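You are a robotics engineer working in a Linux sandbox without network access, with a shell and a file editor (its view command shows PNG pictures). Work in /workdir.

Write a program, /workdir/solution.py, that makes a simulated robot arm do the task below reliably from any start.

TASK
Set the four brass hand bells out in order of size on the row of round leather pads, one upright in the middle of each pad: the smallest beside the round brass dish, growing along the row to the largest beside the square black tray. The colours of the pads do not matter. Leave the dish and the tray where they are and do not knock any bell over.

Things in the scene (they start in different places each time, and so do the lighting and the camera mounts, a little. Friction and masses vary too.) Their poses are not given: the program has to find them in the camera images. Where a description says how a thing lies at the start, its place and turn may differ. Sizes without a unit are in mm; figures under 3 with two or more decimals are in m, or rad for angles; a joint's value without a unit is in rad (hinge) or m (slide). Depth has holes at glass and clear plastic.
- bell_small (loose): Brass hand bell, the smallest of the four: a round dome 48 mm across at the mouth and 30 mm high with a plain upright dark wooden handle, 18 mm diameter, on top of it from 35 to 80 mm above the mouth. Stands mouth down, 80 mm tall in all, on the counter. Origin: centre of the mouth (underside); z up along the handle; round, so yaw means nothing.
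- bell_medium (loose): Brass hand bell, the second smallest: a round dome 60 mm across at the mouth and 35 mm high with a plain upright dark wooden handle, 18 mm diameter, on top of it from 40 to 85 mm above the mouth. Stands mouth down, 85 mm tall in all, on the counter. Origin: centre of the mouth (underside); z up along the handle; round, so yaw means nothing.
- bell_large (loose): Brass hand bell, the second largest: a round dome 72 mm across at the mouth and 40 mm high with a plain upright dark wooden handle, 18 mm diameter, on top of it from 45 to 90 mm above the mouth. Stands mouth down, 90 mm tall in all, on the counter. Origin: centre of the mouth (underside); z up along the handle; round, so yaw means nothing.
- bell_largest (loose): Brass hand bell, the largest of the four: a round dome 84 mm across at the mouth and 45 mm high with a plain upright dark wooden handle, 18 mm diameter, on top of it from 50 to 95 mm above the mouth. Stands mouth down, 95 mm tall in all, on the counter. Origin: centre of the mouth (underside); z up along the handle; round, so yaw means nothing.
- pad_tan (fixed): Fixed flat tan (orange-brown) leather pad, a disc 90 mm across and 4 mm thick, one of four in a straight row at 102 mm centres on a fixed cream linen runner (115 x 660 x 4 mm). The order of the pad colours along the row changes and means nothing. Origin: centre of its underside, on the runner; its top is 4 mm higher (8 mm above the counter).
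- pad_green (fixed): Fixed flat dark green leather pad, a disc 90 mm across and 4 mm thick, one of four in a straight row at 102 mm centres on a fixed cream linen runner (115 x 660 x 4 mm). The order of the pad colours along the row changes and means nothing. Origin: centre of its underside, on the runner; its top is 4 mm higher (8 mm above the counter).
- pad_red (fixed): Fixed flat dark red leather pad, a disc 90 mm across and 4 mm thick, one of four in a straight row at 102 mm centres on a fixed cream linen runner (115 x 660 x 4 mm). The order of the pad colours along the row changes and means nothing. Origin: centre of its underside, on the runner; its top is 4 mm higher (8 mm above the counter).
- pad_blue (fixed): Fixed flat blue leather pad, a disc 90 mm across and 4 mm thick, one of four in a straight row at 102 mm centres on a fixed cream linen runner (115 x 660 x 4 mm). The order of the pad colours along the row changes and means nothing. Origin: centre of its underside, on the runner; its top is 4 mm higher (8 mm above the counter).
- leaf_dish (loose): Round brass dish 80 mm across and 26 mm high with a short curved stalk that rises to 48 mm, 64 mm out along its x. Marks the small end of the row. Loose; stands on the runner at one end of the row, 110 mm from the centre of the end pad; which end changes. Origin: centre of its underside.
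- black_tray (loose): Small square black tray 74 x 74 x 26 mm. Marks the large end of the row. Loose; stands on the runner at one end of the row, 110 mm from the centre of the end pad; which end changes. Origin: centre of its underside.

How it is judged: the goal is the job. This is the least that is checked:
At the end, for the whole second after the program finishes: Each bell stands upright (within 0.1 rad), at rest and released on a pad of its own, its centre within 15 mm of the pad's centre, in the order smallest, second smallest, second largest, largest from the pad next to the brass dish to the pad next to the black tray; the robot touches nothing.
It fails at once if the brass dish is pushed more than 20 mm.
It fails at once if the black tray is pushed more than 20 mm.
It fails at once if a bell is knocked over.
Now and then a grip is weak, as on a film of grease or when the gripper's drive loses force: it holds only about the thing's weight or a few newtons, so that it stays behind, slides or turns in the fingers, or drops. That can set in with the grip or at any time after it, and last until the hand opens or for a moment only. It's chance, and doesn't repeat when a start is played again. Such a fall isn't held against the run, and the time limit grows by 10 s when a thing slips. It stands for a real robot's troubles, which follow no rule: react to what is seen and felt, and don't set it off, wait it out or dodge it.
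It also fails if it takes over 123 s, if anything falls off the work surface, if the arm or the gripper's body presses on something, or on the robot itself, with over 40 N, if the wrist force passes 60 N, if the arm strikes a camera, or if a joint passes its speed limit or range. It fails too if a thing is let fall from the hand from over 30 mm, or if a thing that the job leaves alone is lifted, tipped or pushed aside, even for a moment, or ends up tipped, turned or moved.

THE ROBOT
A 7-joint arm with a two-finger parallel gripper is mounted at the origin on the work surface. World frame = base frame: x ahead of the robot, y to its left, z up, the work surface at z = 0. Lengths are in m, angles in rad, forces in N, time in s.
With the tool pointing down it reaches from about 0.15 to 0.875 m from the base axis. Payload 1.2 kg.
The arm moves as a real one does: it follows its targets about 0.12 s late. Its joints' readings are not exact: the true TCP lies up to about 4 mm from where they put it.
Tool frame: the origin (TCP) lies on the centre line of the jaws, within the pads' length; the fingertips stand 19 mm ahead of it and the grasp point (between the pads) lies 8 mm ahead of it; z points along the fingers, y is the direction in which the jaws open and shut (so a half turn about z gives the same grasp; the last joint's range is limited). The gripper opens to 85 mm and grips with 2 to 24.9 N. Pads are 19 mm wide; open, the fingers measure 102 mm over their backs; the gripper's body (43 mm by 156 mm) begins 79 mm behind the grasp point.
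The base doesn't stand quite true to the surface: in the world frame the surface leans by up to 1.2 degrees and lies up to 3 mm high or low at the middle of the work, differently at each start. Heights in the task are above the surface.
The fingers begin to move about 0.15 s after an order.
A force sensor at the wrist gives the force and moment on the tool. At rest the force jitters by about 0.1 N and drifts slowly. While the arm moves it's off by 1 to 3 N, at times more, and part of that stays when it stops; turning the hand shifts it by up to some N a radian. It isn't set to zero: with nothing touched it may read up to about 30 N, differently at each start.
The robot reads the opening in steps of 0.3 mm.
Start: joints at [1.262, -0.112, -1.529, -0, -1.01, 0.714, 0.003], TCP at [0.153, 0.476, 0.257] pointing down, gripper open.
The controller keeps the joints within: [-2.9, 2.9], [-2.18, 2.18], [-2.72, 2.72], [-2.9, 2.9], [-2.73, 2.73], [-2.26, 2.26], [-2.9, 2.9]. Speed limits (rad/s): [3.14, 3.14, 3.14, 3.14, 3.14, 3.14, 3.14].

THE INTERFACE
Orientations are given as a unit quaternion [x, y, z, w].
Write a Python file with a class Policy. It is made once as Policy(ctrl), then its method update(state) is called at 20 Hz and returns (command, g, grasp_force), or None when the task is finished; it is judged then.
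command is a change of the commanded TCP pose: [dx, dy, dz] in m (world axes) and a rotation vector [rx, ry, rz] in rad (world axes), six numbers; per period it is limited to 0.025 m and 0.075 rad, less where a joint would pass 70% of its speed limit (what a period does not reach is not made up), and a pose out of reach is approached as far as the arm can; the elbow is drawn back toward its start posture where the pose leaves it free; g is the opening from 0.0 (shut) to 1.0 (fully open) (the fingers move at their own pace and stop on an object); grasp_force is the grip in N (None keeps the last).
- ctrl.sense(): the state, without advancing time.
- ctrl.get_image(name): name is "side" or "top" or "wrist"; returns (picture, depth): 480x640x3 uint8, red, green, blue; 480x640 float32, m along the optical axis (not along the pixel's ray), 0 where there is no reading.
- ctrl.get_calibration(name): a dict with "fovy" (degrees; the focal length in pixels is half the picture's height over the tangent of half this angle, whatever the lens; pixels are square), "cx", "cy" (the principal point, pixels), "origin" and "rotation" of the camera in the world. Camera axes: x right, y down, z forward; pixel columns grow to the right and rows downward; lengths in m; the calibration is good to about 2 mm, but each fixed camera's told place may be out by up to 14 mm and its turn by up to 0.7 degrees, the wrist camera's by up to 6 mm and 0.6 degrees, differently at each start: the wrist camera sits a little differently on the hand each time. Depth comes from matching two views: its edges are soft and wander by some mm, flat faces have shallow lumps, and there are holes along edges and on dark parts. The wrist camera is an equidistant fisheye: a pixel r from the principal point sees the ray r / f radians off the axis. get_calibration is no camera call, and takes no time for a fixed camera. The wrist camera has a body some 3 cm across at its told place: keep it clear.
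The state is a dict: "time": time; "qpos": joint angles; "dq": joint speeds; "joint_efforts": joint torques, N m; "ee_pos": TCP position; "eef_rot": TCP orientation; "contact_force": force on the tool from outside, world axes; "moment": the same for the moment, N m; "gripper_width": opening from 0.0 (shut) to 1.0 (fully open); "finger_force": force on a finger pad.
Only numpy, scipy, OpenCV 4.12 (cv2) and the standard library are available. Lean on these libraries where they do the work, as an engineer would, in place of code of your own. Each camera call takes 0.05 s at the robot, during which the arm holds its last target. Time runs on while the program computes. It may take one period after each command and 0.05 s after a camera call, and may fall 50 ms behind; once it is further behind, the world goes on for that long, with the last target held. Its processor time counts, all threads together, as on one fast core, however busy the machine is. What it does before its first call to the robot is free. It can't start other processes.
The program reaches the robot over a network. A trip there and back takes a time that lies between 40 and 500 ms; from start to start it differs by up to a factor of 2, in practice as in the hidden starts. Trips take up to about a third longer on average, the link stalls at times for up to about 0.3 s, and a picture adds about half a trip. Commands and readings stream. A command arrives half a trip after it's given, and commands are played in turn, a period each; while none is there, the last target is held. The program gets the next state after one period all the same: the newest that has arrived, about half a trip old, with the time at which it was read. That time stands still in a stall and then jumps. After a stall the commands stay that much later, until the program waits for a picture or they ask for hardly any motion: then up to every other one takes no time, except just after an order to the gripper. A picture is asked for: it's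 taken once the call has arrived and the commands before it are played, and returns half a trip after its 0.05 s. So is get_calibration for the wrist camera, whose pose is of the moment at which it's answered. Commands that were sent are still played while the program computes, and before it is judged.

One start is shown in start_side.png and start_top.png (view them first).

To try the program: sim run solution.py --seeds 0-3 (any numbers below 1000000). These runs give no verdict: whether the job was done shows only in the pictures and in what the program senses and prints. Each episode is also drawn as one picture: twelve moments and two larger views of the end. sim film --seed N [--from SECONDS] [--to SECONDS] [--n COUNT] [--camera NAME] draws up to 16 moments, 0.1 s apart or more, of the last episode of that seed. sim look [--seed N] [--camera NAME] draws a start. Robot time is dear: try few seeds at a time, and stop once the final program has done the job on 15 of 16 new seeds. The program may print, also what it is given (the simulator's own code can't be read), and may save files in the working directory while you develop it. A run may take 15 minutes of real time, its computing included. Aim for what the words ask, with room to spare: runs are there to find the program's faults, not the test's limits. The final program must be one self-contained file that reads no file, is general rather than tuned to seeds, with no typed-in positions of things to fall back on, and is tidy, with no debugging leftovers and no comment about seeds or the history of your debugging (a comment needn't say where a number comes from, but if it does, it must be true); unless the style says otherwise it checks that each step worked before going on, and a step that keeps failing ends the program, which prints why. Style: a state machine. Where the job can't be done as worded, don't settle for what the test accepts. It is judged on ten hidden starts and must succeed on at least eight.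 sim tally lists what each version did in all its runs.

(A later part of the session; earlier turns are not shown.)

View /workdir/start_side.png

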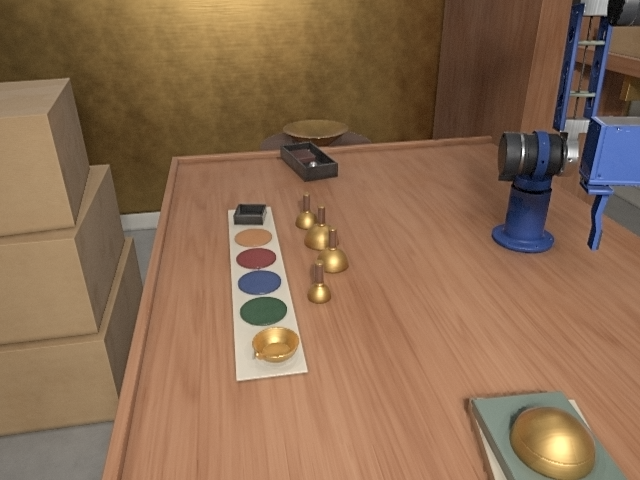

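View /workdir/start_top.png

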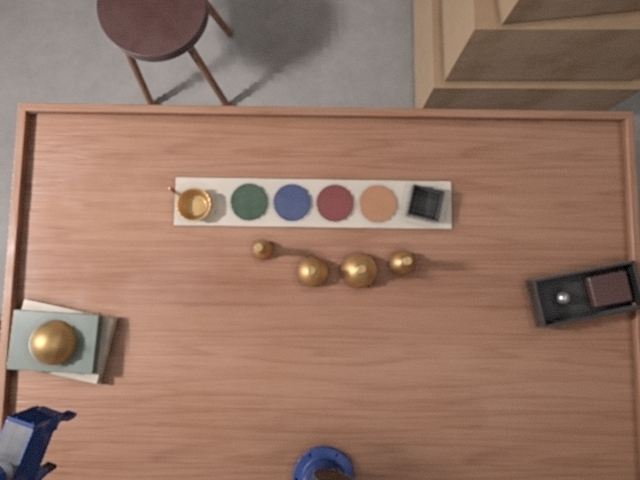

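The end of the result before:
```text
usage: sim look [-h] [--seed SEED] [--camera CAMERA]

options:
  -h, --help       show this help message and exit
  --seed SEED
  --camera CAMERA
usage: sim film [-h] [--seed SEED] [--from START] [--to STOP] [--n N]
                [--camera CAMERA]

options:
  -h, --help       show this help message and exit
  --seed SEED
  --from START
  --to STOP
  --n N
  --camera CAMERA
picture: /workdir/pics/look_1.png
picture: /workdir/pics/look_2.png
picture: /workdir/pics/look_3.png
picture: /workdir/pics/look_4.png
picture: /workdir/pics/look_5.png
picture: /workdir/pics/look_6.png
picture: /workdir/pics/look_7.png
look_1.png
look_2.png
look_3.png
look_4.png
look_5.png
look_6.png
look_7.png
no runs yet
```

```bash
cd /workdir; python3 -c "
import cv2,numpy as np
im=[cv2.imread(f'pics/look_{i}.png') for i in range(1,8)]
print([i.shape for i in im])
cv2.imwrite('m.png',np.vstack([np.hstack(im[0:3]),np.hstack(im[3:6])]))"
```

View /workdir/m.png

View /workdir/pics/look_7.png

```text
[(480, 640, 3), (480, 640, 3), (480, 640, 3), (480, 640, 3), (480, 640, 3), (480, 640, 3), (480, 640, 3)]
```

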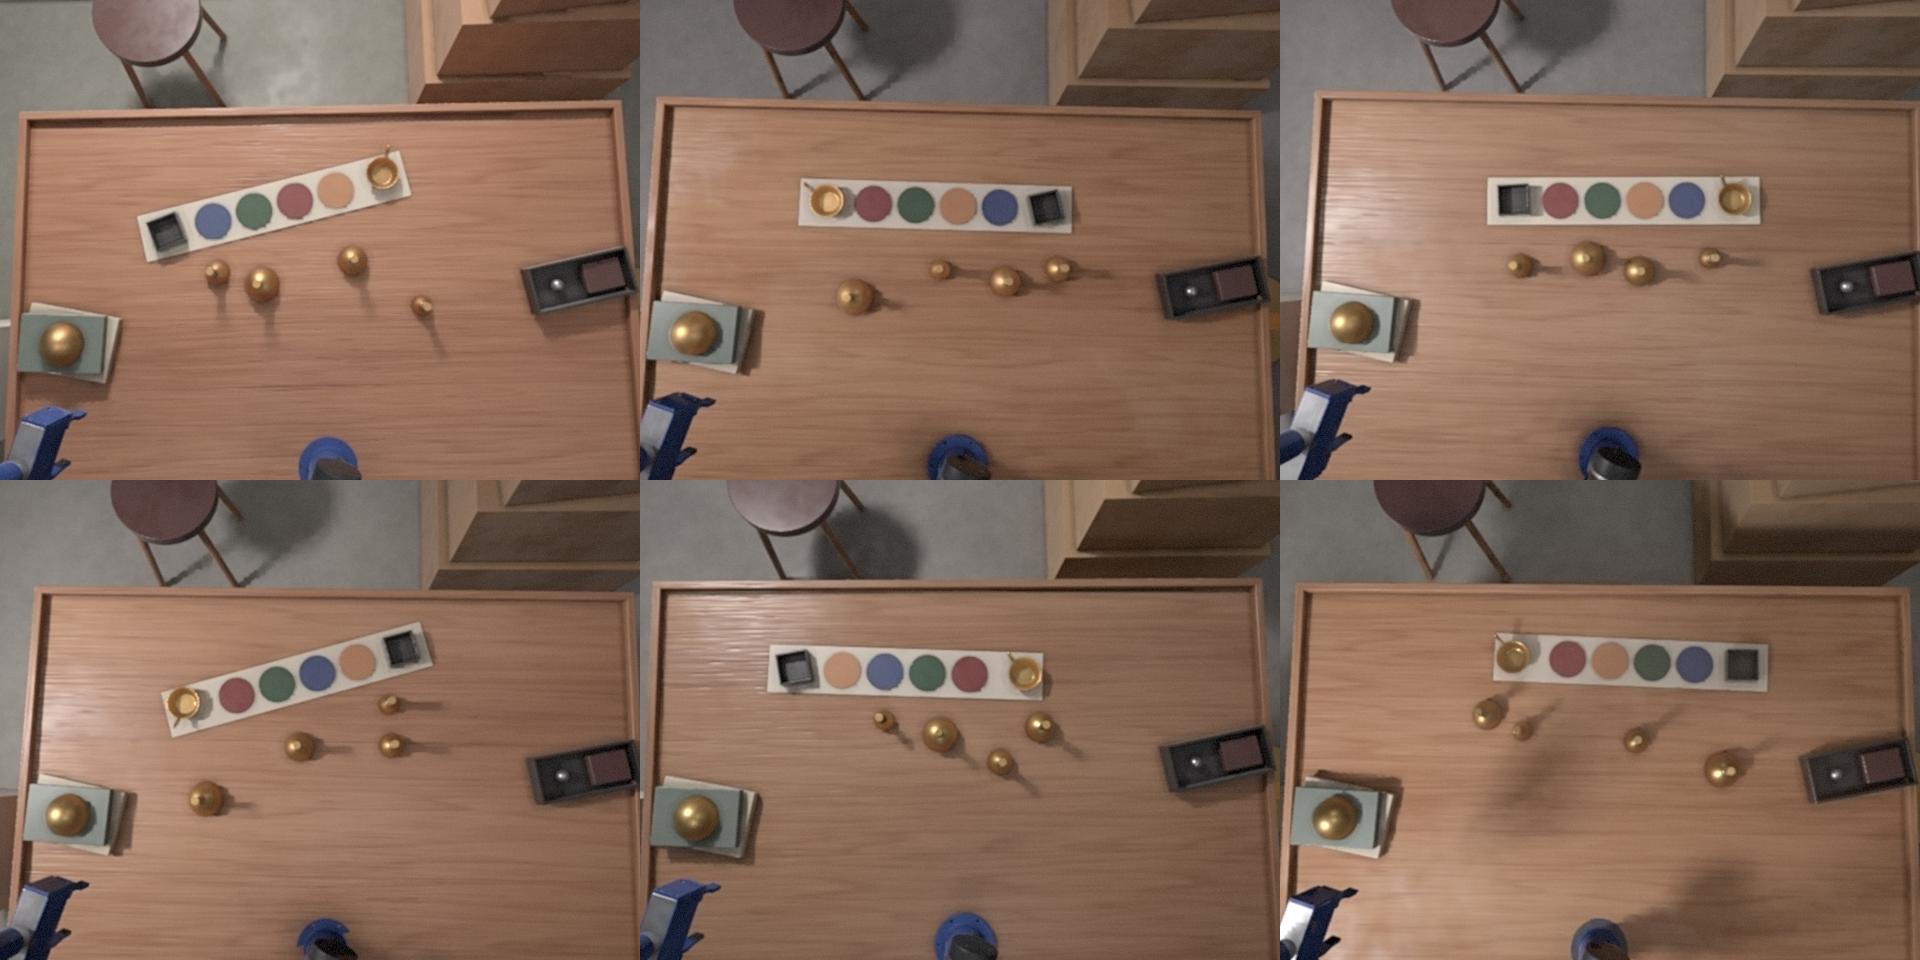

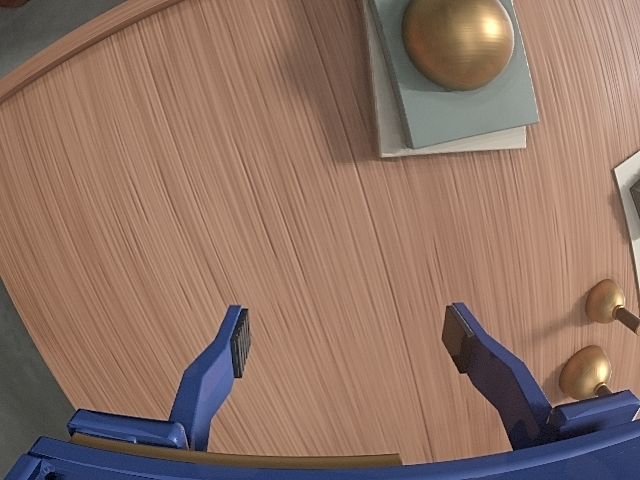

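```bash
cd /workdir; mkdir -p data; cat > probe.py <<'E'
import numpy as np, pickle, time, os
from scipy.spatial.transform import Rotation as R
class Policy:
    def __init__(s, ctrl):
        s.c=ctrl; s.d={'log':[]}; s.g=s.run(); s.st=None
    def snap(s,key,name):
        t0=s.c.sense()['time']
        im,dp=s.c.get_image(name); cal=s.c.get_calibration(name); st=s.c.sense()
        s.d[key]=(im,dp,cal,st); print(key,t0,st['time'])
    def go(s,p,rot,g=1.0,v=0.25):
        p=np.array(p); dr=(rot*s.r.inv()).as_rotvec(); dp=p-s.p
        n=int(max(np.linalg.norm(dp)/v,np.linalg.norm(dr)/0.7)*1.5/0.05)+1
        u=np.linspace(0,1,n+1); u=np.diff(3*u*u-2*u**3)
        for k in u: yield (np.r_[dp*k,dr*k],g,10)
        s.p=p; s.r=rot
        for k in range(20): yield (np.zeros(6),g,10)
        print('at',s.st['time'],s.st['ee_pos']-p,(R.from_quat(s.st['eef_rot'])*rot.inv()).as_rotvec(),np.round(s.st['qpos'],2))
    def run(s):
        st=s.st; print(st); s.p=np.array(st['ee_pos']); s.r=R.from_quat(st['eef_rot']); print(s.r.as_matrix())
        for n in('top','side','wrist'): s.snap(n,n); print(s.d[n][2])
        cal=s.d['wrist'][2]
        o=s.r.inv().apply(np.array(cal['origin'])-s.p); print('cam in tool',o, s.r.as_matrix().T@np.array(cal['rotation']) if np.size(cal['rotation'])==9 else (s.r.inv()*R.from_quat(cal['rotation'])).as_matrix())
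        sg=np.sign(o[0])
        def down(a): 
            x=sg*np.array([np.cos(a),np.sin(a),0]); z=np.array([0,0,-1.]); return R.from_matrix(np.c_[x,np.cross(z,x),z])
        yield from s.go([.40,.15,.22],down(0)); s.snap('w1','wrist'); s.snap('t1','top'); s.snap('s1','side')
        yield from s.go([.40,-.15,.22],down(0)); s.snap('w2','wrist')
        yield from s.go([.45,0,.14],down(0)); s.snap('w3','wrist')
        yield from s.go([.60,0,.14],down(0)); s.snap('w4','wrist')
        yield from s.go([.60,0,.14],down(0.6),g=0.21); s.snap('w5','wrist')
        yield from s.go([.60,0,.14],down(-0.6),g=0.0); s.snap('w6','wrist')
        pickle.dump(s.d,open('data/probe_%d.pkl'%len(os.listdir('data')),'wb'))
    def update(s,st):
        s.st=st; o=next(s.g,None); s.d['log'].append((st,o)); return o
E
sim run probe.py --seeds 1
```

```text
seed 1: ran (21.62 s)
  peaks (forces smoothed over 0.04 s; joint_speed as a share of its limit): {'wrist_N': 1.03, 'joint_speed': 0.22}
  printed:
    {'time': 0.0, 'qpos': array([ 1.26513544e+00, -1.07830124e-01, -1.53381504e+00, -6.48594087e-05,
           -1.01574349e+00,  7.11263201e-01,  2.85527391e-03]), 'dq': array([-0.00038624,  0.00173346,  0.00039859,  0.00712996, -0.0070855 ,
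           -0.01805147,  0.00138178]), 'joint_efforts': array([ -0.32948581, -12.7737825 ,  15.33281239,  -0.41333344,
             1.3390829 ,   0.0360269 ,   0.05421756]), 'ee_pos': array([0.15112142, 0.47374566, 0.25279244]), 'eef_rot': array([-0.59005208,  0.80734507, -0.003402  , -0.00457286]), 'contact_force': array([ 0.86182609, -5.99731147, -2.65522548]), 'moment': array([ 0.00987974, -0.03595562,  0.07041522]), 'finger_force': 0.0, 'gripper_width': 0.9982746395651148}
    [[-3.03635256e-01 -9.52782389e-01 -3.36903954e-03]
     [-9.52720161e-01  3.03653931e-01 -1.08896398e-02]
     [ 1.13984791e-02 -9.67266643e-05 -9.99935031e-01]]
    top 0.0 0.175
    {'fovy': 51.670226834731174, 'cx': 329.0584816041538, 'cy': 238.83222252565295, 'origin': array([ 0.42750245, -0.00132276,  1.19344295]), 'rotation': array([-0.69937164,  0.71365263, -0.02603087,  0.03002699])}
    side 0.175 0.4417
    {'fovy': 49.26160972512974, 'cx': 311.64355284021286, 'cy': 237.23185316736823, 'origin': array([0.68440966, 1.00232985, 0.5678097 ]), 'rotation': array([ 0.06705748,  0.85232823, -0.51712686, -0.04024526])}
    wrist 0.4417 0.8417
    {'fovy': 62.0501833470572, 'cx': 314.75650277937893, 'cy': 243.3054087734447, 'origin': array([0.15707393, 0.55602894, 0.38513165]), 'rotation': array([ 0.97635303, -0.15160711, -0.02396293,  0.15223607])}
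    cam in tool [-0.07869187  0.01930139 -0.1332467 ] [[-3.37520949e-04  9.55909383e-01  2.93661603e-01]
     [-9.99999680e-01 -5.35644648e-04  5.94244881e-04]
     [ 7.25342524e-04 -2.93661309e-01  9.55909258e-01]]
    at 4.6 [0.00197396 0.00272591 0.00469399] [ 0.00042909 -0.01109156 -0.00228446] [ 0.37 -0.3  -1.74 -0.   -1.06  0.62  0.37]
    w1 4.6 5.0167
    t1 5.0167 5.2333
    s1 5.2333 5.4917
    at 8.2917 [0.00228875 0.00229629 0.00469456] [ 0.00031806 -0.01143226 -0.00284896] [-0.35 -0.3  -1.74  0.   -1.06  0.62 -0.35]
    w2 8.2917 8.7083
    at 10.8083 [0.0022806  0.00196714 0.00475073] [-9.06991436e-05 -1.15682037e-02 -3.74541907e-03] [ 0.01 -0.21 -1.83 -0.   -0.98  0.53  0.01]
    w3 10.8083 11.1917
    at 13.0917 [0.0023391  0.00170684 0.00489707] [ 0.00015459 -0.01176698 -0.0040508 ] [ 0.01  0.17 -1.48  0.   -0.85  0.63  0.01]
    w4 13.0917 13.5167
    at 15.8083 [0.00221043 0.00208052 0.00470359] [ 0.00652379 -0.00921218 -0.00310339] [ 0.    0.17 -1.48  0.01 -0.85  0.63 -0.6 ]
    w5 15.8083 16.2417
    at 19.85 [0.00227664 0.00224394 0.00470978] [-0.00632372 -0.00956826 -0.00336243] [ 0.01  0.17 -1.47 -0.01 -0.86  0.63  0.61]
    w6 19.85 20.25
seed 1 drawn, picture: /workdir/pics/film_1_1.png
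1 run
```

```bash
cd /workdir; cat > v.py <<'E'
import pickle,cv2,numpy as np
from scipy.spatial.transform import Rotation as R
d=pickle.load(open('data/probe_0.pkl','rb'))
def cloud(dp,cal,fish):
    f=240/np.tan(np.radians(cal['fovy'])/2); v,u=np.mgrid[:480,:640]
    x=(u-cal['cx'])/f;y=(v-cal['cy'])/f
    if fish:
        r=np.hypot(x,y)+1e-9; k=np.tan(r)/r; x*=k;y*=k
    P=np.dstack([x*dp,y*dp,dp])
    return P@R.from_quat(cal['rotation']).as_matrix().T+cal['origin']
rows=[]
for k in['top','side','w1','w2','w3','w4','w5','w6']:
    im,dp,cal,st=d[k]; P=cloud(dp,cal,k[0]=='w')
    h=cv2.applyColorMap(np.clip((P[...,2]+.015)/.115*255,0,255).astype('u1'),cv2.COLORMAP_TURBO); h[dp==0]=0
    rows.append(np.hstack([im[...,::-1],h]))
cv2.imwrite('m.png',np.vstack([np.hstack(rows[0:2]),np.hstack(rows[2:4])])[:,:])
cv2.imwrite('m2.png',np.vstack([np.hstack(rows[4:6]),np.hstack(rows[6:8])]))
for i,(st,o) in enumerate(d['log']):
    if i<30 or i%6==0 : print(i,round(st['time'],3),np.round(st['ee_pos'],4),np.round(st['contact_force'],2),round(st['gripper_width'],3),round(st['finger_force'],2),None if o is None else (np.round(o[0][:3],4),o[1]))
E
python3 v.py
```

View /workdir/m.png

View /workdir/m2.png

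```text
0 0.0 [0.1511 0.4737 0.2528] [ 0.86 -6.   -2.66] 0.998 0.0 (array([ 0.0002, -0.0003, -0.    ]), 1.0)
1 0.9 [0.151  0.4737 0.2528] [ 0.59 -5.74 -2.75] 0.998 0.0 (array([ 0.0007, -0.0009, -0.0001]), 1.0)
2 0.95 [0.1511 0.4738 0.2528] [ 0.66 -5.74 -2.73] 0.998 0.0 (array([ 0.0012, -0.0015, -0.0002]), 1.0)
3 0.992 [0.151  0.4737 0.2528] [ 0.57 -5.74 -2.86] 0.998 0.0 (array([ 0.0016, -0.0021, -0.0002]), 1.0)
4 1.042 [0.1511 0.4737 0.2528] [ 0.53 -5.83 -2.6 ] 0.998 0.0 (array([ 0.002 , -0.0027, -0.0003]), 1.0)
5 1.083 [0.1511 0.4737 0.2528] [ 0.48 -5.65 -2.62] 0.998 0.0 (array([ 0.0024, -0.0032, -0.0003]), 1.0)
6 1.15 [0.1516 0.4735 0.253 ] [-0.1  -5.89 -3.65] 0.998 0.0 (array([ 0.0028, -0.0037, -0.0004]), 1.0)
7 1.2 [0.1528 0.473  0.2539] [ 0.58 -5.38 -2.89] 0.998 0.0 (array([ 0.0032, -0.0042, -0.0004]), 1.0)
8 1.242 [0.1541 0.4721 0.2547] [ 0.38 -5.68 -2.65] 0.998 0.0 (array([ 0.0035, -0.0046, -0.0005]), 1.0)
9 1.283 [0.1556 0.471  0.2552] [ 0.88 -5.12 -2.27] 0.998 0.0 (array([ 0.0039, -0.005 , -0.0005]), 1.0)
10 1.35 [0.1588 0.4681 0.2556] [ 0.52 -5.63 -2.02] 0.998 0.0 (array([ 0.0042, -0.0055, -0.0006]), 1.0)
11 1.4 [0.1614 0.4647 0.2557] [ 1.59 -5.34 -3.  ] 0.998 0.0 (array([ 0.0045, -0.0058, -0.0006]), 1.0)
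12 1.425 [0.1627 0.463  0.2556] [ 2.61 -4.96 -3.4 ] 0.998 0.0 (array([ 0.0048, -0.0062, -0.0006]), 1.0)
13 1.467 [0.1652 0.46   0.2555] [ 0.95 -4.59 -3.81] 0.998 0.0 (array([ 0.005 , -0.0065, -0.0007]), 1.0)
14 1.517 [0.1687 0.4559 0.2552] [ 0.83 -6.38 -2.2 ] 0.998 0.0 (array([ 0.0053, -0.0069, -0.0007]), 1.0)
15 1.6 [0.1752 0.4475 0.2546] [-0.34 -3.49 -4.36] 0.998 0.0 (array([ 0.0055, -0.0071, -0.0007]), 1.0)
16 1.65 [0.1794 0.4421 0.2541] [-0.48 -3.63 -3.17] 0.998 0.0 (array([ 0.0057, -0.0074, -0.0008]), 1.0)
17 1.692 [0.1832 0.4372 0.2537] [ 0.06 -6.15 -3.05] 0.998 0.0 (array([ 0.0059, -0.0077, -0.0008]), 1.0)
18 1.75 [0.1888 0.43   0.253 ] [-0.13 -5.08 -3.55] 0.998 0.0 (array([ 0.0061, -0.0079, -0.0008]), 1.0)
19 1.8 [0.1939 0.4234 0.2524] [-0.74 -4.23 -0.96] 0.998 0.0 (array([ 0.0062, -0.0081, -0.0008]), 1.0)
20 1.85 [0.1992 0.4166 0.2517] [ 1.38 -4.91  0.61] 0.998 0.0 (array([ 0.0063, -0.0083, -0.0008]), 1.0)
21 1.9 [0.2047 0.4094 0.251 ] [ 0.95 -4.97 -0.95] 0.998 0.0 (array([ 0.0065, -0.0084, -0.0009]), 1.0)
22 1.95 [0.2104 0.402  0.2503] [ 2.46 -4.49 -3.59] 0.998 0.0 (array([ 0.0066, -0.0085, -0.0009]), 1.0)
23 1.983 [0.2142 0.3969 0.2498] [-0.23 -5.58 -2.14] 0.998 0.0 (array([ 0.0066, -0.0086, -0.0009]), 1.0)
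24 2.05 [0.2222 0.3863 0.2487] [ 0.15 -5.36 -2.3 ] 0.998 0.0 (array([ 0.0067, -0.0087, -0.0009]), 1.0)
25 2.1 [0.2282 0.3781 0.248 ] [ 0.75 -5.44 -3.28] 0.998 0.0 (array([ 0.0068, -0.0088, -0.0009]), 1.0)
26 2.15 [0.2337 0.3697 0.2472] [ 1.07 -3.53 -3.39] 0.998 0.0 (array([ 0.0068, -0.0088, -0.0009]), 1.0)
27 2.192 [0.2384 0.3632 0.2465] [ 1.83 -3.07 -3.95] 0.998 0.0 (array([ 0.0068, -0.0088, -0.0009]), 1.0)
28 2.25 [0.2461 0.3536 0.2456] [ 3.09 -4.9  -3.77] 0.998 0.0 (array([ 0.0068, -0.0088, -0.0009]), 1.0)
29 2.292 [0.2515 0.3465 0.2449] [ 2.38 -4.99 -1.24] 0.998 0.0 (array([ 0.0068, -0.0088, -0.0009]), 1.0)
30 2.342 [0.2581 0.3378 0.244 ] [ 0.57 -4.56 -1.94] 0.998 0.0 (array([ 0.0067, -0.0087, -0.0009]), 1.0)
36 2.642 [0.2984 0.2852 0.2387] [ 1.57 -5.38 -1.74] 0.998 0.0 (array([ 0.0061, -0.0079, -0.0008]), 1.0)
42 2.95 [0.337  0.2335 0.2336] [-1.9  -6.73 -2.32] 0.998 0.0 (array([ 0.0048, -0.0062, -0.0006]), 1.0)
48 3.242 [0.3682 0.1913 0.2296] [ 0.46 -4.81 -4.78] 0.998 0.0 (array([ 0.0028, -0.0037, -0.0004]), 1.0)
54 3.542 [0.3909 0.1615 0.2247] [-1.07 -6.02 -3.91] 0.998 0.0 (array([ 0.0002, -0.0003, -0.    ]), 1.0)
60 3.842 [0.4015 0.152  0.2245] [ 0.2  -5.37 -3.18] 0.998 0.0 (array([0., 0., 0.]), 1.0)
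66 4.15 [0.4017 0.1532 0.2247] [ 0.41 -5.72 -2.75] 0.998 0.0 (array([0., 0., 0.]), 1.0)
72 4.45 [0.4017 0.1535 0.2247] [-0.1  -5.82 -2.83] 0.998 0.0 (array([0., 0., 0.]), 1.0)
78 5.633 [0.4023 0.1521 0.2247] [ 0.32 -5.62 -2.56] 0.998 0.0 (array([ 0.    , -0.0044,  0.    ]), 1.0)
84 5.95 [0.4045 0.1421 0.2264] [-0.67 -5.13 -3.16] 0.998 0.0 (array([ 0.    , -0.0097,  0.    ]), 1.0)
90 6.242 [0.4036 0.0987 0.226 ] [-0.14 -4.01 -1.51] 0.998 0.0 (array([ 0.    , -0.0123,  0.    ]), 1.0)
96 6.542 [0.4037 0.0312 0.2262] [ 0.13 -4.48 -2.73] 0.998 0.0 (array([ 0.   , -0.012,  0.   ]), 1.0)
102 6.833 [ 0.402  -0.0411  0.2253] [-0.33 -4.9  -5.92] 0.998 0.0 (array([ 0.   , -0.009,  0.   ]), 1.0)
108 7.15 [ 0.4001 -0.1102  0.2237] [-0.23 -3.14 -2.47] 0.998 0.0 (array([ 0.    , -0.0032,  0.    ]), 1.0)
114 7.442 [ 0.4005 -0.1453  0.2241] [ 0.06 -5.58 -2.03] 0.998 0.0 (array([0., 0., 0.]), 1.0)
120 7.75 [ 0.4018 -0.1484  0.2246] [ 0.27 -6.06 -2.31] 0.998 0.0 (array([0., 0., 0.]), 1.0)
126 8.05 [ 0.4022 -0.1478  0.2247] [ 0.36 -5.63 -2.6 ] 0.998 0.0 (array([0., 0., 0.]), 1.0)
132 8.758 [ 0.4023 -0.1477  0.2247] [ 0.45 -5.79 -2.34] 0.998 0.0 (array([ 0.0009,  0.0026, -0.0014]), 1.0)
138 9.058 [ 0.4053 -0.1436  0.2246] [ 1.52 -6.87 -2.9 ] 0.998 0.0 (array([ 0.0031,  0.0092, -0.0049]), 1.0)
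144 9.342 [ 0.4178 -0.106   0.2045] [-0.5  -7.03 -2.57] 0.998 0.0 (array([ 0.0032,  0.0097, -0.0052]), 1.0)
150 9.658 [ 0.4386 -0.0427  0.1712] [ 0.6  -7.03 -3.02] 0.998 0.0 (array([ 0.0014,  0.0041, -0.0022]), 1.0)
156 9.958 [4.516e-01 2.000e-04 1.487e-01] [-0.11 -5.48 -3.41] 0.998 0.0 (array([0., 0., 0.]), 1.0)
162 10.25 [0.4525 0.0031 0.1452] [ 0.65 -5.95 -2.43] 0.998 0.0 (array([0., 0., 0.]), 1.0)
168 10.558 [0.4523 0.0021 0.1448] [ 0.57 -5.9  -2.68] 0.998 0.0 (array([0., 0., 0.]), 1.0)
174 11.25 [0.4523 0.0019 0.1447] [ 0.69 -5.76 -2.5 ] 0.998 0.0 (array([0.0038, 0.    , 0.    ]), 1.0)
180 11.542 [0.4547 0.002  0.1417] [-1.43 -6.53 -2.47] 0.998 0.0 (array([0.0121, 0.    , 0.    ]), 1.0)
186 11.85 [0.511  0.002  0.1425] [-1.33 -5.76 -0.67] 0.998 0.0 (array([0.0094, 0.    , 0.    ]), 1.0)
192 12.142 [0.5787 0.002  0.142 ] [ 1.2  -4.33 -3.35] 0.998 0.0 (array([0., 0., 0.]), 1.0)
198 12.442 [0.6012 0.0008 0.1431] [ 0.51 -6.18 -2.33] 0.998 0.0 (array([0., 0., 0.]), 1.0)
204 12.733 [6.017e-01 1.000e-04 1.446e-01] [ 0.04 -5.81 -2.13] 0.998 0.0 (array([0., 0., 0.]), 1.0)
210 13.042 [0.6023 0.0014 0.145 ] [ 0.12 -5.81 -2.21] 0.998 0.0 (array([0., 0., 0.]), 1.0)
216 13.758 [0.6022 0.0025 0.1447] [ 0.46 -5.78 -2.42] 0.998 0.0 (array([0., 0., 0.]), 0.21)
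222 14.058 [0.6021 0.0028 0.1446] [ 0.43 -6.24 -2.56] 0.643 0.0 (array([0., 0., 0.]), 0.21)
228 14.358 [0.6023 0.0032 0.1447] [-0.24 -6.01 -2.3 ] 0.23 0.0 (array([0., 0., 0.]), 0.21)
234 14.65 [0.6024 0.0032 0.1447] [ 0.59 -6.21 -2.51] 0.21 0.0 (array([0., 0., 0.]), 0.21)
240 14.95 [0.6025 0.0032 0.1447] [-0.05 -6.1  -2.96] 0.21 0.0 (array([0., 0., 0.]), 0.21)
246 15.267 [0.6024 0.0025 0.1447] [ 0.34 -5.81 -2.72] 0.21 0.0 (array([0., 0., 0.]), 0.21)
252 15.533 [0.6023 0.0021 0.1447] [ 0.49 -6.01 -2.83] 0.21 0.0 (array([0., 0., 0.]), 0.21)
258 16.292 [0.6022 0.0021 0.1447] [ 0.4  -6.05 -2.75] 0.21 0.0 (array([0., 0., 0.]), 0.0)
264 16.6 [0.6022 0.0021 0.1447] [ 0.3  -6.02 -2.91] 0.186 0.0 (array([0., 0., 0.]), 0.0)
270 16.883 [0.6023 0.0021 0.1447] [ 0.64 -5.83 -2.54] 0.004 0.0 (array([0., 0., 0.]), 0.0)
276 17.2 [0.6025 0.0017 0.1447] [ 0.3  -5.17 -3.57] 0.004 0.0 (array([0., 0., 0.]), 0.0)
282 17.483 [0.6027 0.0015 0.1447] [ 1.17 -5.8  -3.11] 0.004 0.0 (array([0., 0., 0.]), 0.0)
288 17.8 [0.6028 0.0015 0.1447] [ 0.37 -5.62 -2.68] 0.004 0.0 (array([0., 0., 0.]), 0.0)
294 18.083 [0.6027 0.0015 0.1447] [ 0.9  -5.48 -2.81] 0.004 0.0 (array([0., 0., 0.]), 0.0)
300 18.383 [0.6026 0.0015 0.1447] [ 0.44 -5.8  -2.37] 0.004 0.0 (array([0., 0., 0.]), 0.0)
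306 18.7 [0.6025 0.0015 0.1446] [ 0.48 -6.18 -2.35] 0.004 0.0 (array([0., 0., 0.]), 0.0)
312 19.0 [0.6023 0.0016 0.1447] [ 0.15 -5.77 -2.87] 0.004 0.0 (array([0., 0., 0.]), 0.0)
318 19.275 [0.6023 0.0021 0.1447] [ 0.44 -6.04 -2.73] 0.004 0.0 (array([0., 0., 0.]), 0.0)
324 19.583 [0.6023 0.0022 0.1447] [ 0.41 -6.07 -2.71] 0.004 0.0 (array([0., 0., 0.]), 0.0)
```

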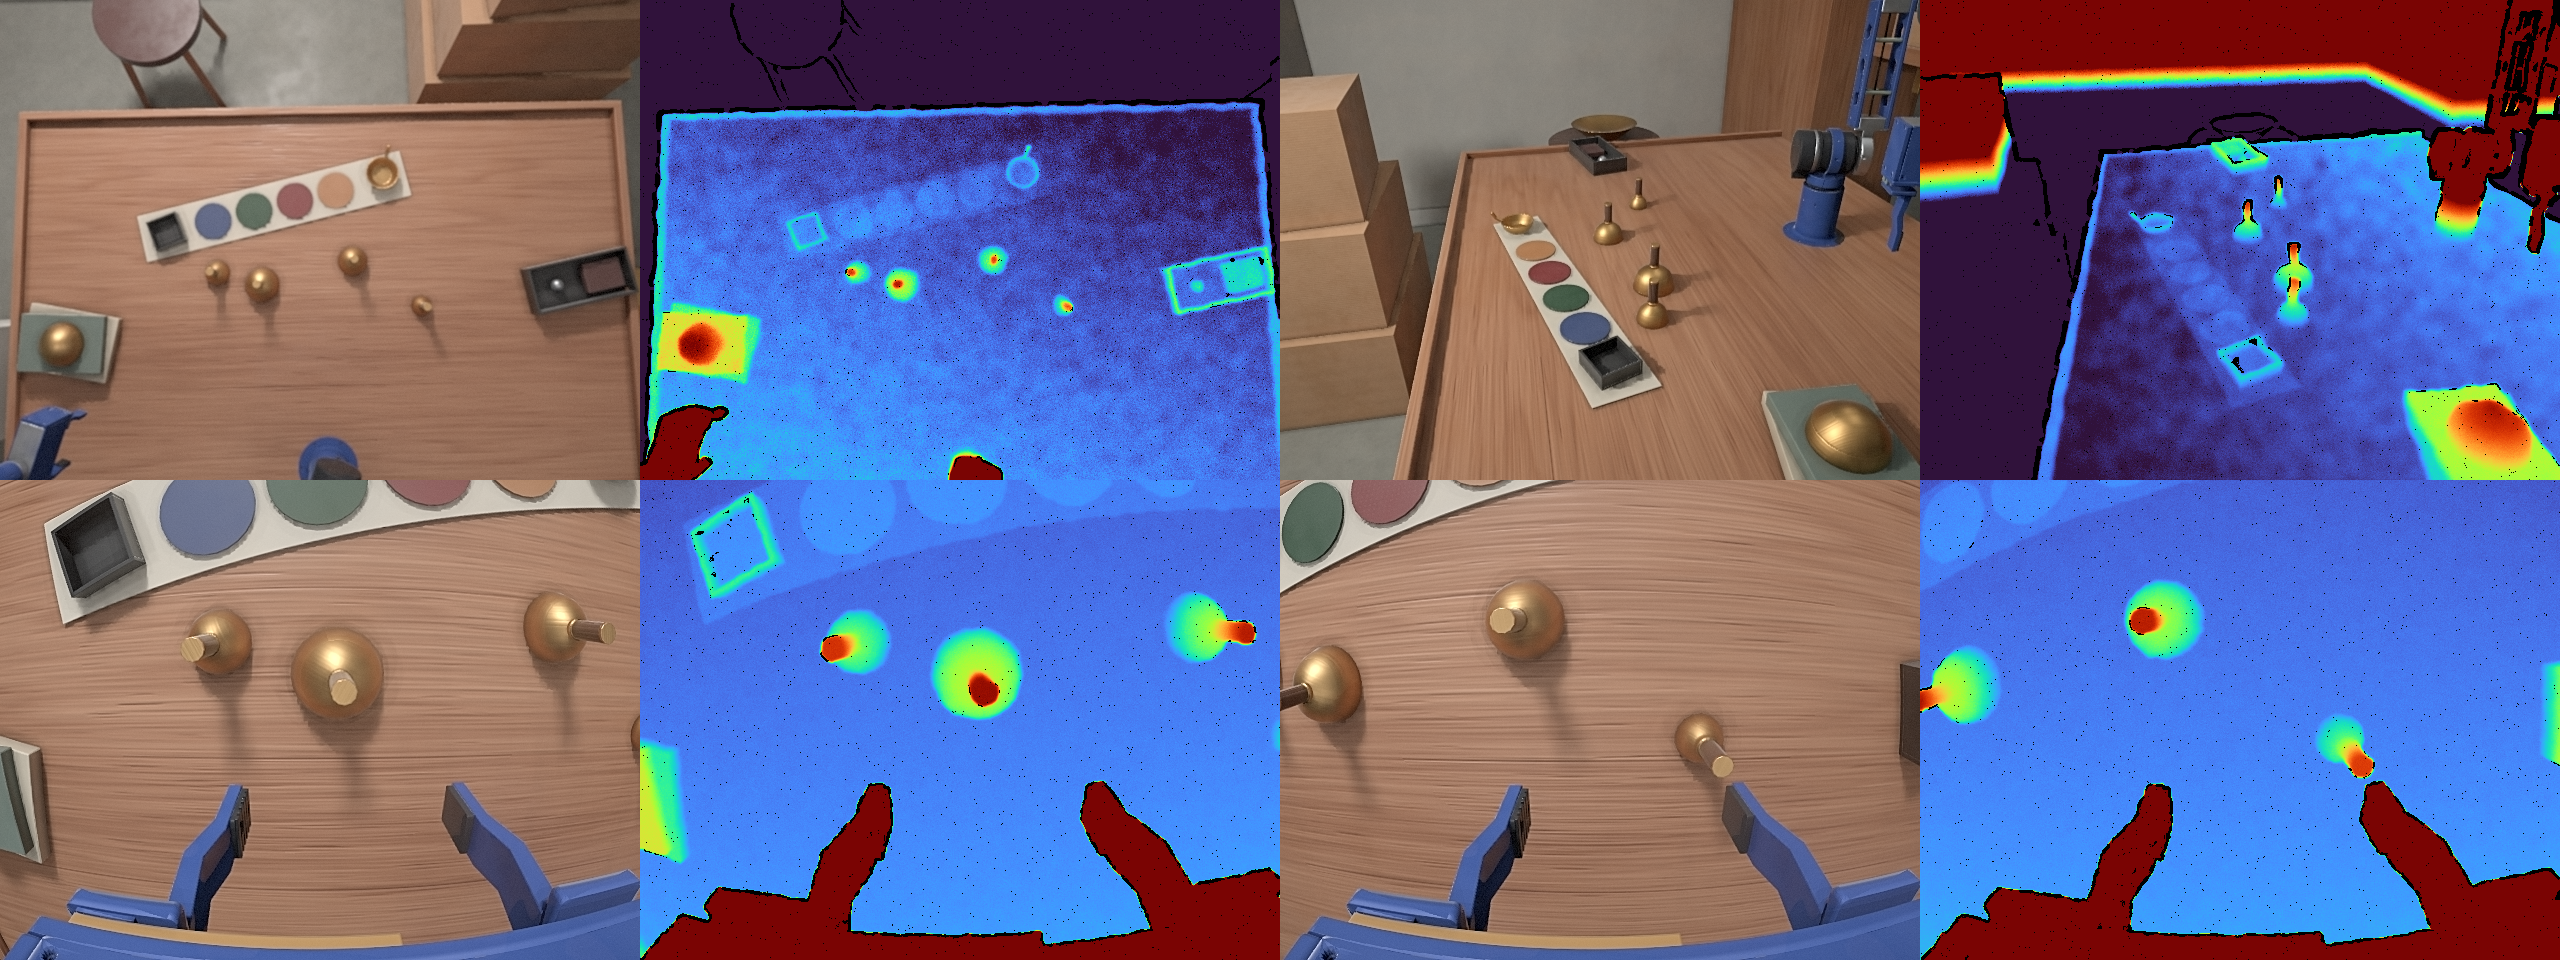

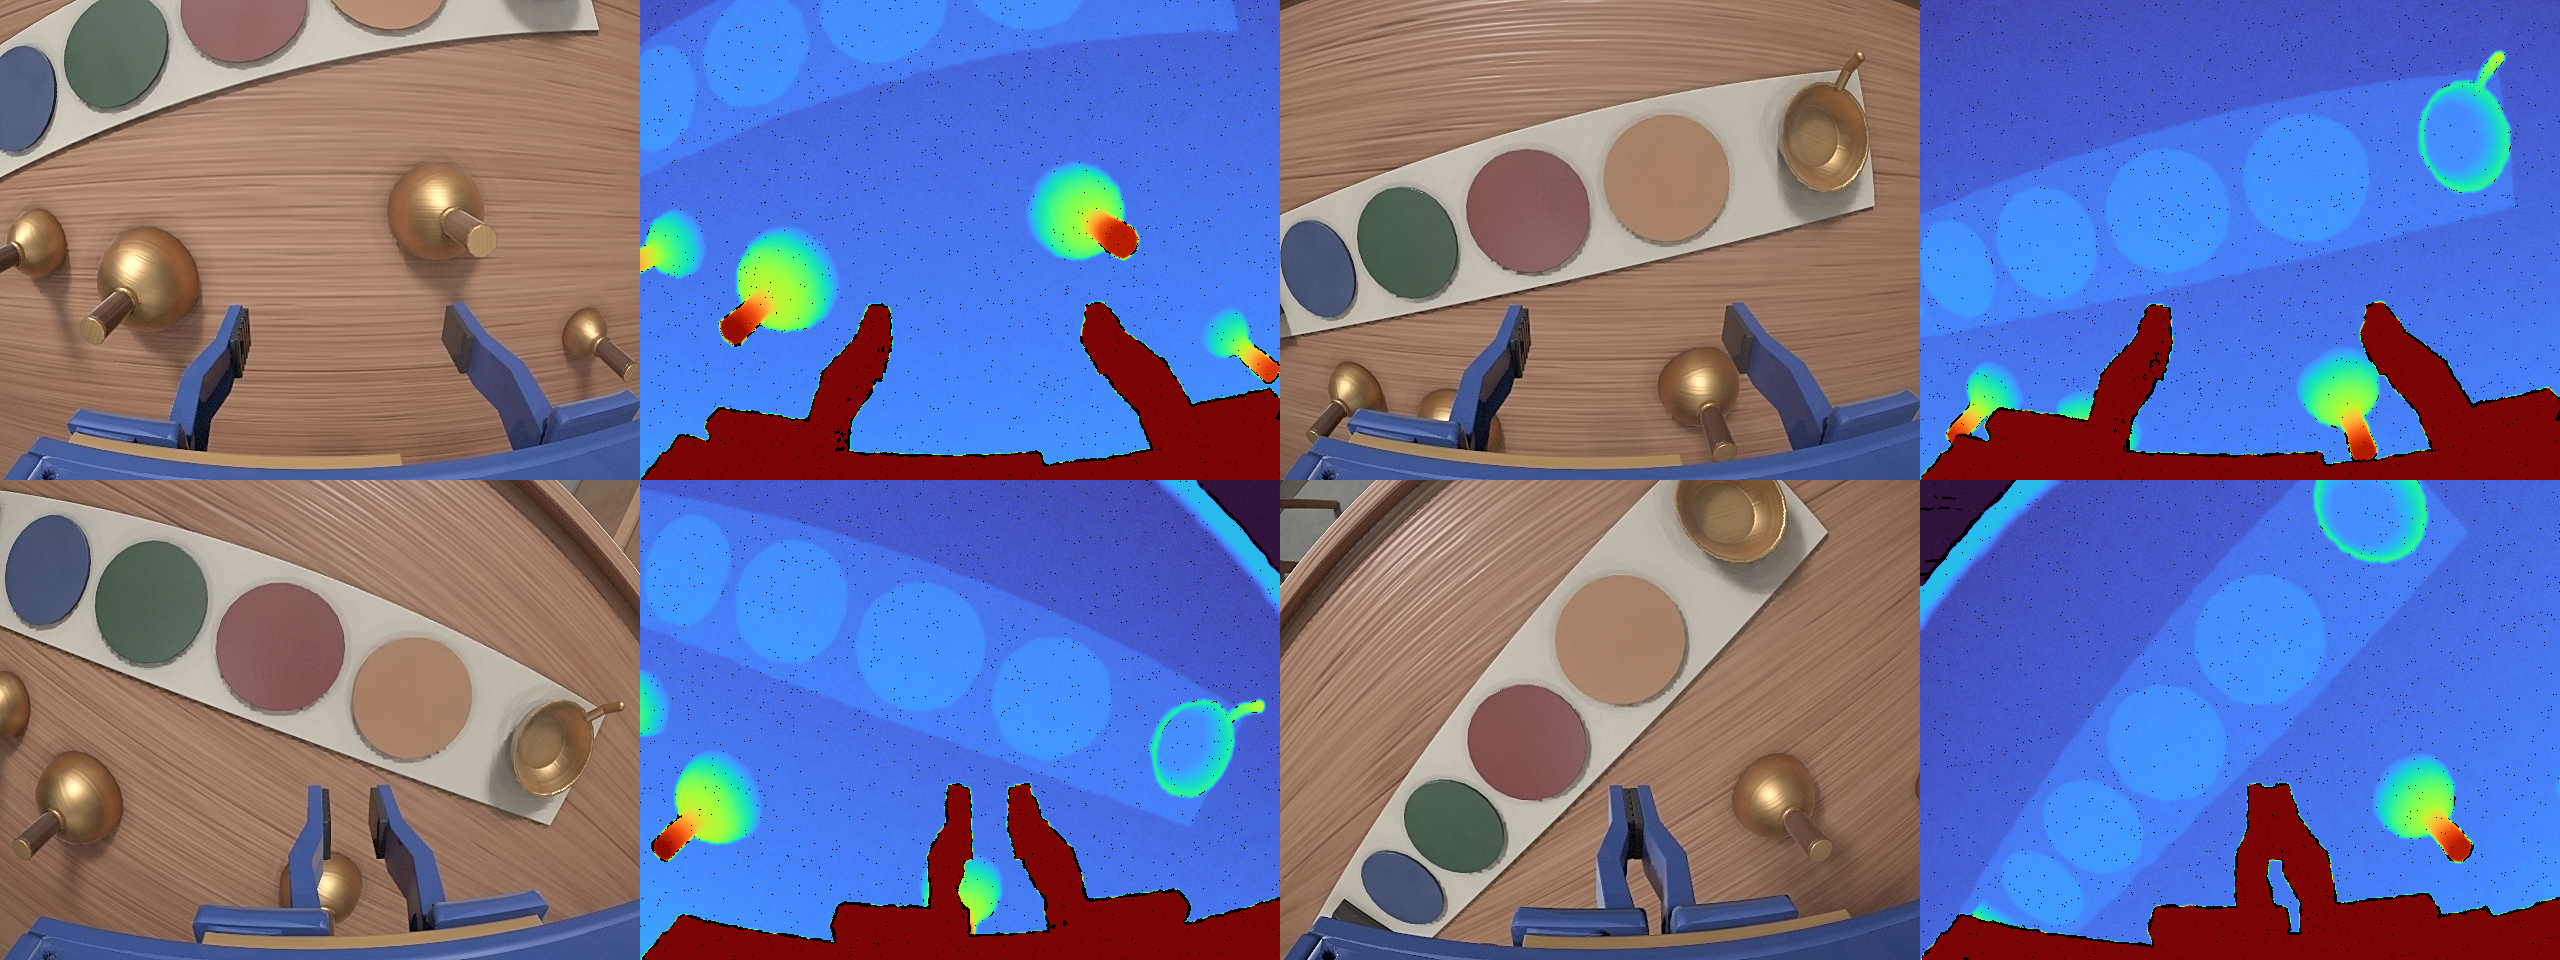

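```bash
cd /workdir; cat > v2.py <<'E'
import pickle,cv2,numpy as np
from scipy.spatial.transform import Rotation as R
from scipy.optimize import least_squares
d=pickle.load(open('data/probe_0.pkl','rb'))
def cloud(dp,cal,fish):
    f=240/np.tan(np.radians(cal['fovy'])/2); v,u=np.mgrid[:480,:640]
    x=(u-cal['cx'])/f;y=(v-cal['cy'])/f
    if fish:
        r=np.hypot(x,y)+1e-9; k=np.tan(r)/r; x*=k;y*=k
    P=np.dstack([x*dp,y*dp,dp])
    return P@R.from_quat(cal['rotation']).as_matrix().T+cal['origin']
def plot(a,b,c,xr,yr,S=600):
    img=np.full((S,S,3),255,'u1'); k=S/(xr[1]-xr[0])
    for t in range(int(xr[0]),int(xr[1])):
        if t%10==0: cv2.line(img,(int((t-xr[0])*k),0),(int((t-xr[0])*k),S),(200,200,200) if t else (0,0,255)); cv2.putText(img,str(t),(int((t-xr[0])*k),12),0,.35,(0,0,0))
    for t in range(int(yr),int(yr+xr[1]-xr[0])):
        if t%10==0: cv2.line(img,(0,int((t-yr)*k)),(S,int((t-yr)*k)),(200,200,200) if t else (0,0,255)); cv2.putText(img,str(t),(0,int((t-yr)*k)),0,.35,(0,0,0))
    for p,q,cc in zip(a,b,c): cv2.circle(img,(int((p-xr[0])*k),int((q-yr)*k)),1,[int(z) for z in cc[::-1]],-1)
    return img
out=[]
for k in ['w3','w6']:
    im,dp,cal,st=d[k]; P=cloud(dp,cal,1); r=R.from_quat(st['eef_rot']); T=r.inv().apply(P.reshape(-1,3)-st['ee_pos'])*1e3
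    print(r.inv().apply(cal['origin']-st['ee_pos']),(r.inv()*R.from_quat(cal['rotation'])).as_rotvec())
    m=(dp.ravel()>0)&(T[:,2]<40)&(T[:,2]>-80)&(abs(T[:,0])<40); c=im.reshape(-1,3)[m]; T=T[m]
    out.append(np.hstack([plot(T[:,1],T[:,2],c,(-70,70),-90),plot(T[T[:,1]>0,0],T[T[:,1]>0,2],c[T[:,1]>0],(-70,70),-90),plot(T[T[:,2]>-10,1],T[T[:,2]>-10,0],c[T[:,2]>-10],(-70,70),-70)]))
# plane + bell profiles
pl=[]
for k in ['top','side','w1','w2','w3','w4','w5','w6']:
    im,dp,cal,st=d[k]; P=cloud(dp,cal,k[0]=='w').reshape(-1,3); m=(dp.ravel()>0)&(abs(P[:,2])<.03)&(P[:,0]<.75)&(abs(P[:,1])<.45); Q=P[m][::7]
    A=np.c_[Q[:,0]-.5,Q[:,1],np.ones(len(Q))]; w=np.ones(len(Q),bool)
    for t in(.01,.005,.003,.002,.002): c=np.linalg.lstsq(A[w],Q[w,2],rcond=None)[0]; w=abs(A@c-Q[:,2])<t
    print(k,c,np.std((A@c-Q[:,2])[w]))
    h=P[:,2]-(np.c_[P[:,0]-.5,P[:,1],np.ones(len(P))]@c)
    mm=((dp.ravel()>0)&(h>.072)&(h<.1)).reshape(480,640).astype('u1'); n,l,s,_=cv2.connectedComponentsWithStats(mm)
    for i in range(1,n):
        if s[i,4]>(100 if k[0]=='w' else 8):
            j=l.ravel()==i; ht=np.percentile(h[j],90); j&=h>ht-.003; cc=P[j,:2].mean(0); print('   ',np.round(cc*1e3,1),round(ht*1e3,1))
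            if (k,) in[('w1',),('w2',)] and len(pl)<6:
                rr=np.linalg.norm(P[:,:2]-cc,axis=1); j=(rr<.055)&(dp.ravel()>0)&(h<.12); pl.append(plot(rr[j]*1e3,-h[j]*1e3,im.reshape(-1,3)[j],(-5,105),-100))
out.append(np.hstack([pl[1],pl[2],pl[-1]]))
cv2.imwrite('m.png',np.vstack(out))
E
python3 v2.py
```

View /workdir/m.png

```text
[-0.0786984   0.01924616 -0.133252  ] [-0.23438753  0.23346119 -1.55846811]
[-0.07869906  0.01924617 -0.1332503 ] [-0.23439084  0.23346542 -1.55846701]
top [-0.0187745   0.00989266 -0.00346684] 0.0010993310841143058
    [468.9 -50. ] 85.8
    [447.9 270.2] 84.2
    [418.9 165.2] 92.8
    [ 360.3 -213.5] 79.4
    [295.1 612. ] 92.7
    [47.  23.9] 90.5
    [23.8 50.6] 98.1
side [-0.02116223 -0.00261377 -0.00566187] 0.0010559668878959115
    [  183.5 -1641.4] 97.1
    [-866.5 -878.2] 97.7
    [1204.6 -509.7] 97.3
    [14.9 23.8] 96.8
    [479.7 -70.5] 89.2
    [431.2 148.9] 93.5
    [456.  253.6] 83.1
    [304.1 600.9] 93.0
w1 [-0.01987937 -0.00268947  0.00065117] 0.0007530952149784171
    [476.3 -64.1] 90.4
    [454.4 257.4] 85.6
    [424.6 152.3] 95.5
w2 [-0.0236696  -0.0011132  -0.00010469] 0.0007539331212425796
    [473.1 -66. ] 90.7
    [421.8 145.2] 90.3
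    [ 364.2 -226. ] 80.8
w3 [-0.02034734 -0.00151523  0.00061921] 0.0007274363057354533
    [475.6 -65.2] 90.4
    [423.6 151. ] 95.1
    [ 366.2 -226. ] 80.9
w4 [-0.021231   -0.00193636  0.00143351] 0.0007170839419211424
    [458.1 256. ] 85.6
    [476.6 -65.6] 90.4
w5 [-0.01499787  0.00138876  0.00192582] 0.0010541680022188439
    [422.5 147.7] 94.7
w6 [-0.01878457 -0.00073819  0.00136485] 0.0007241708412171691
    [481.1 -65. ] 90.3
```

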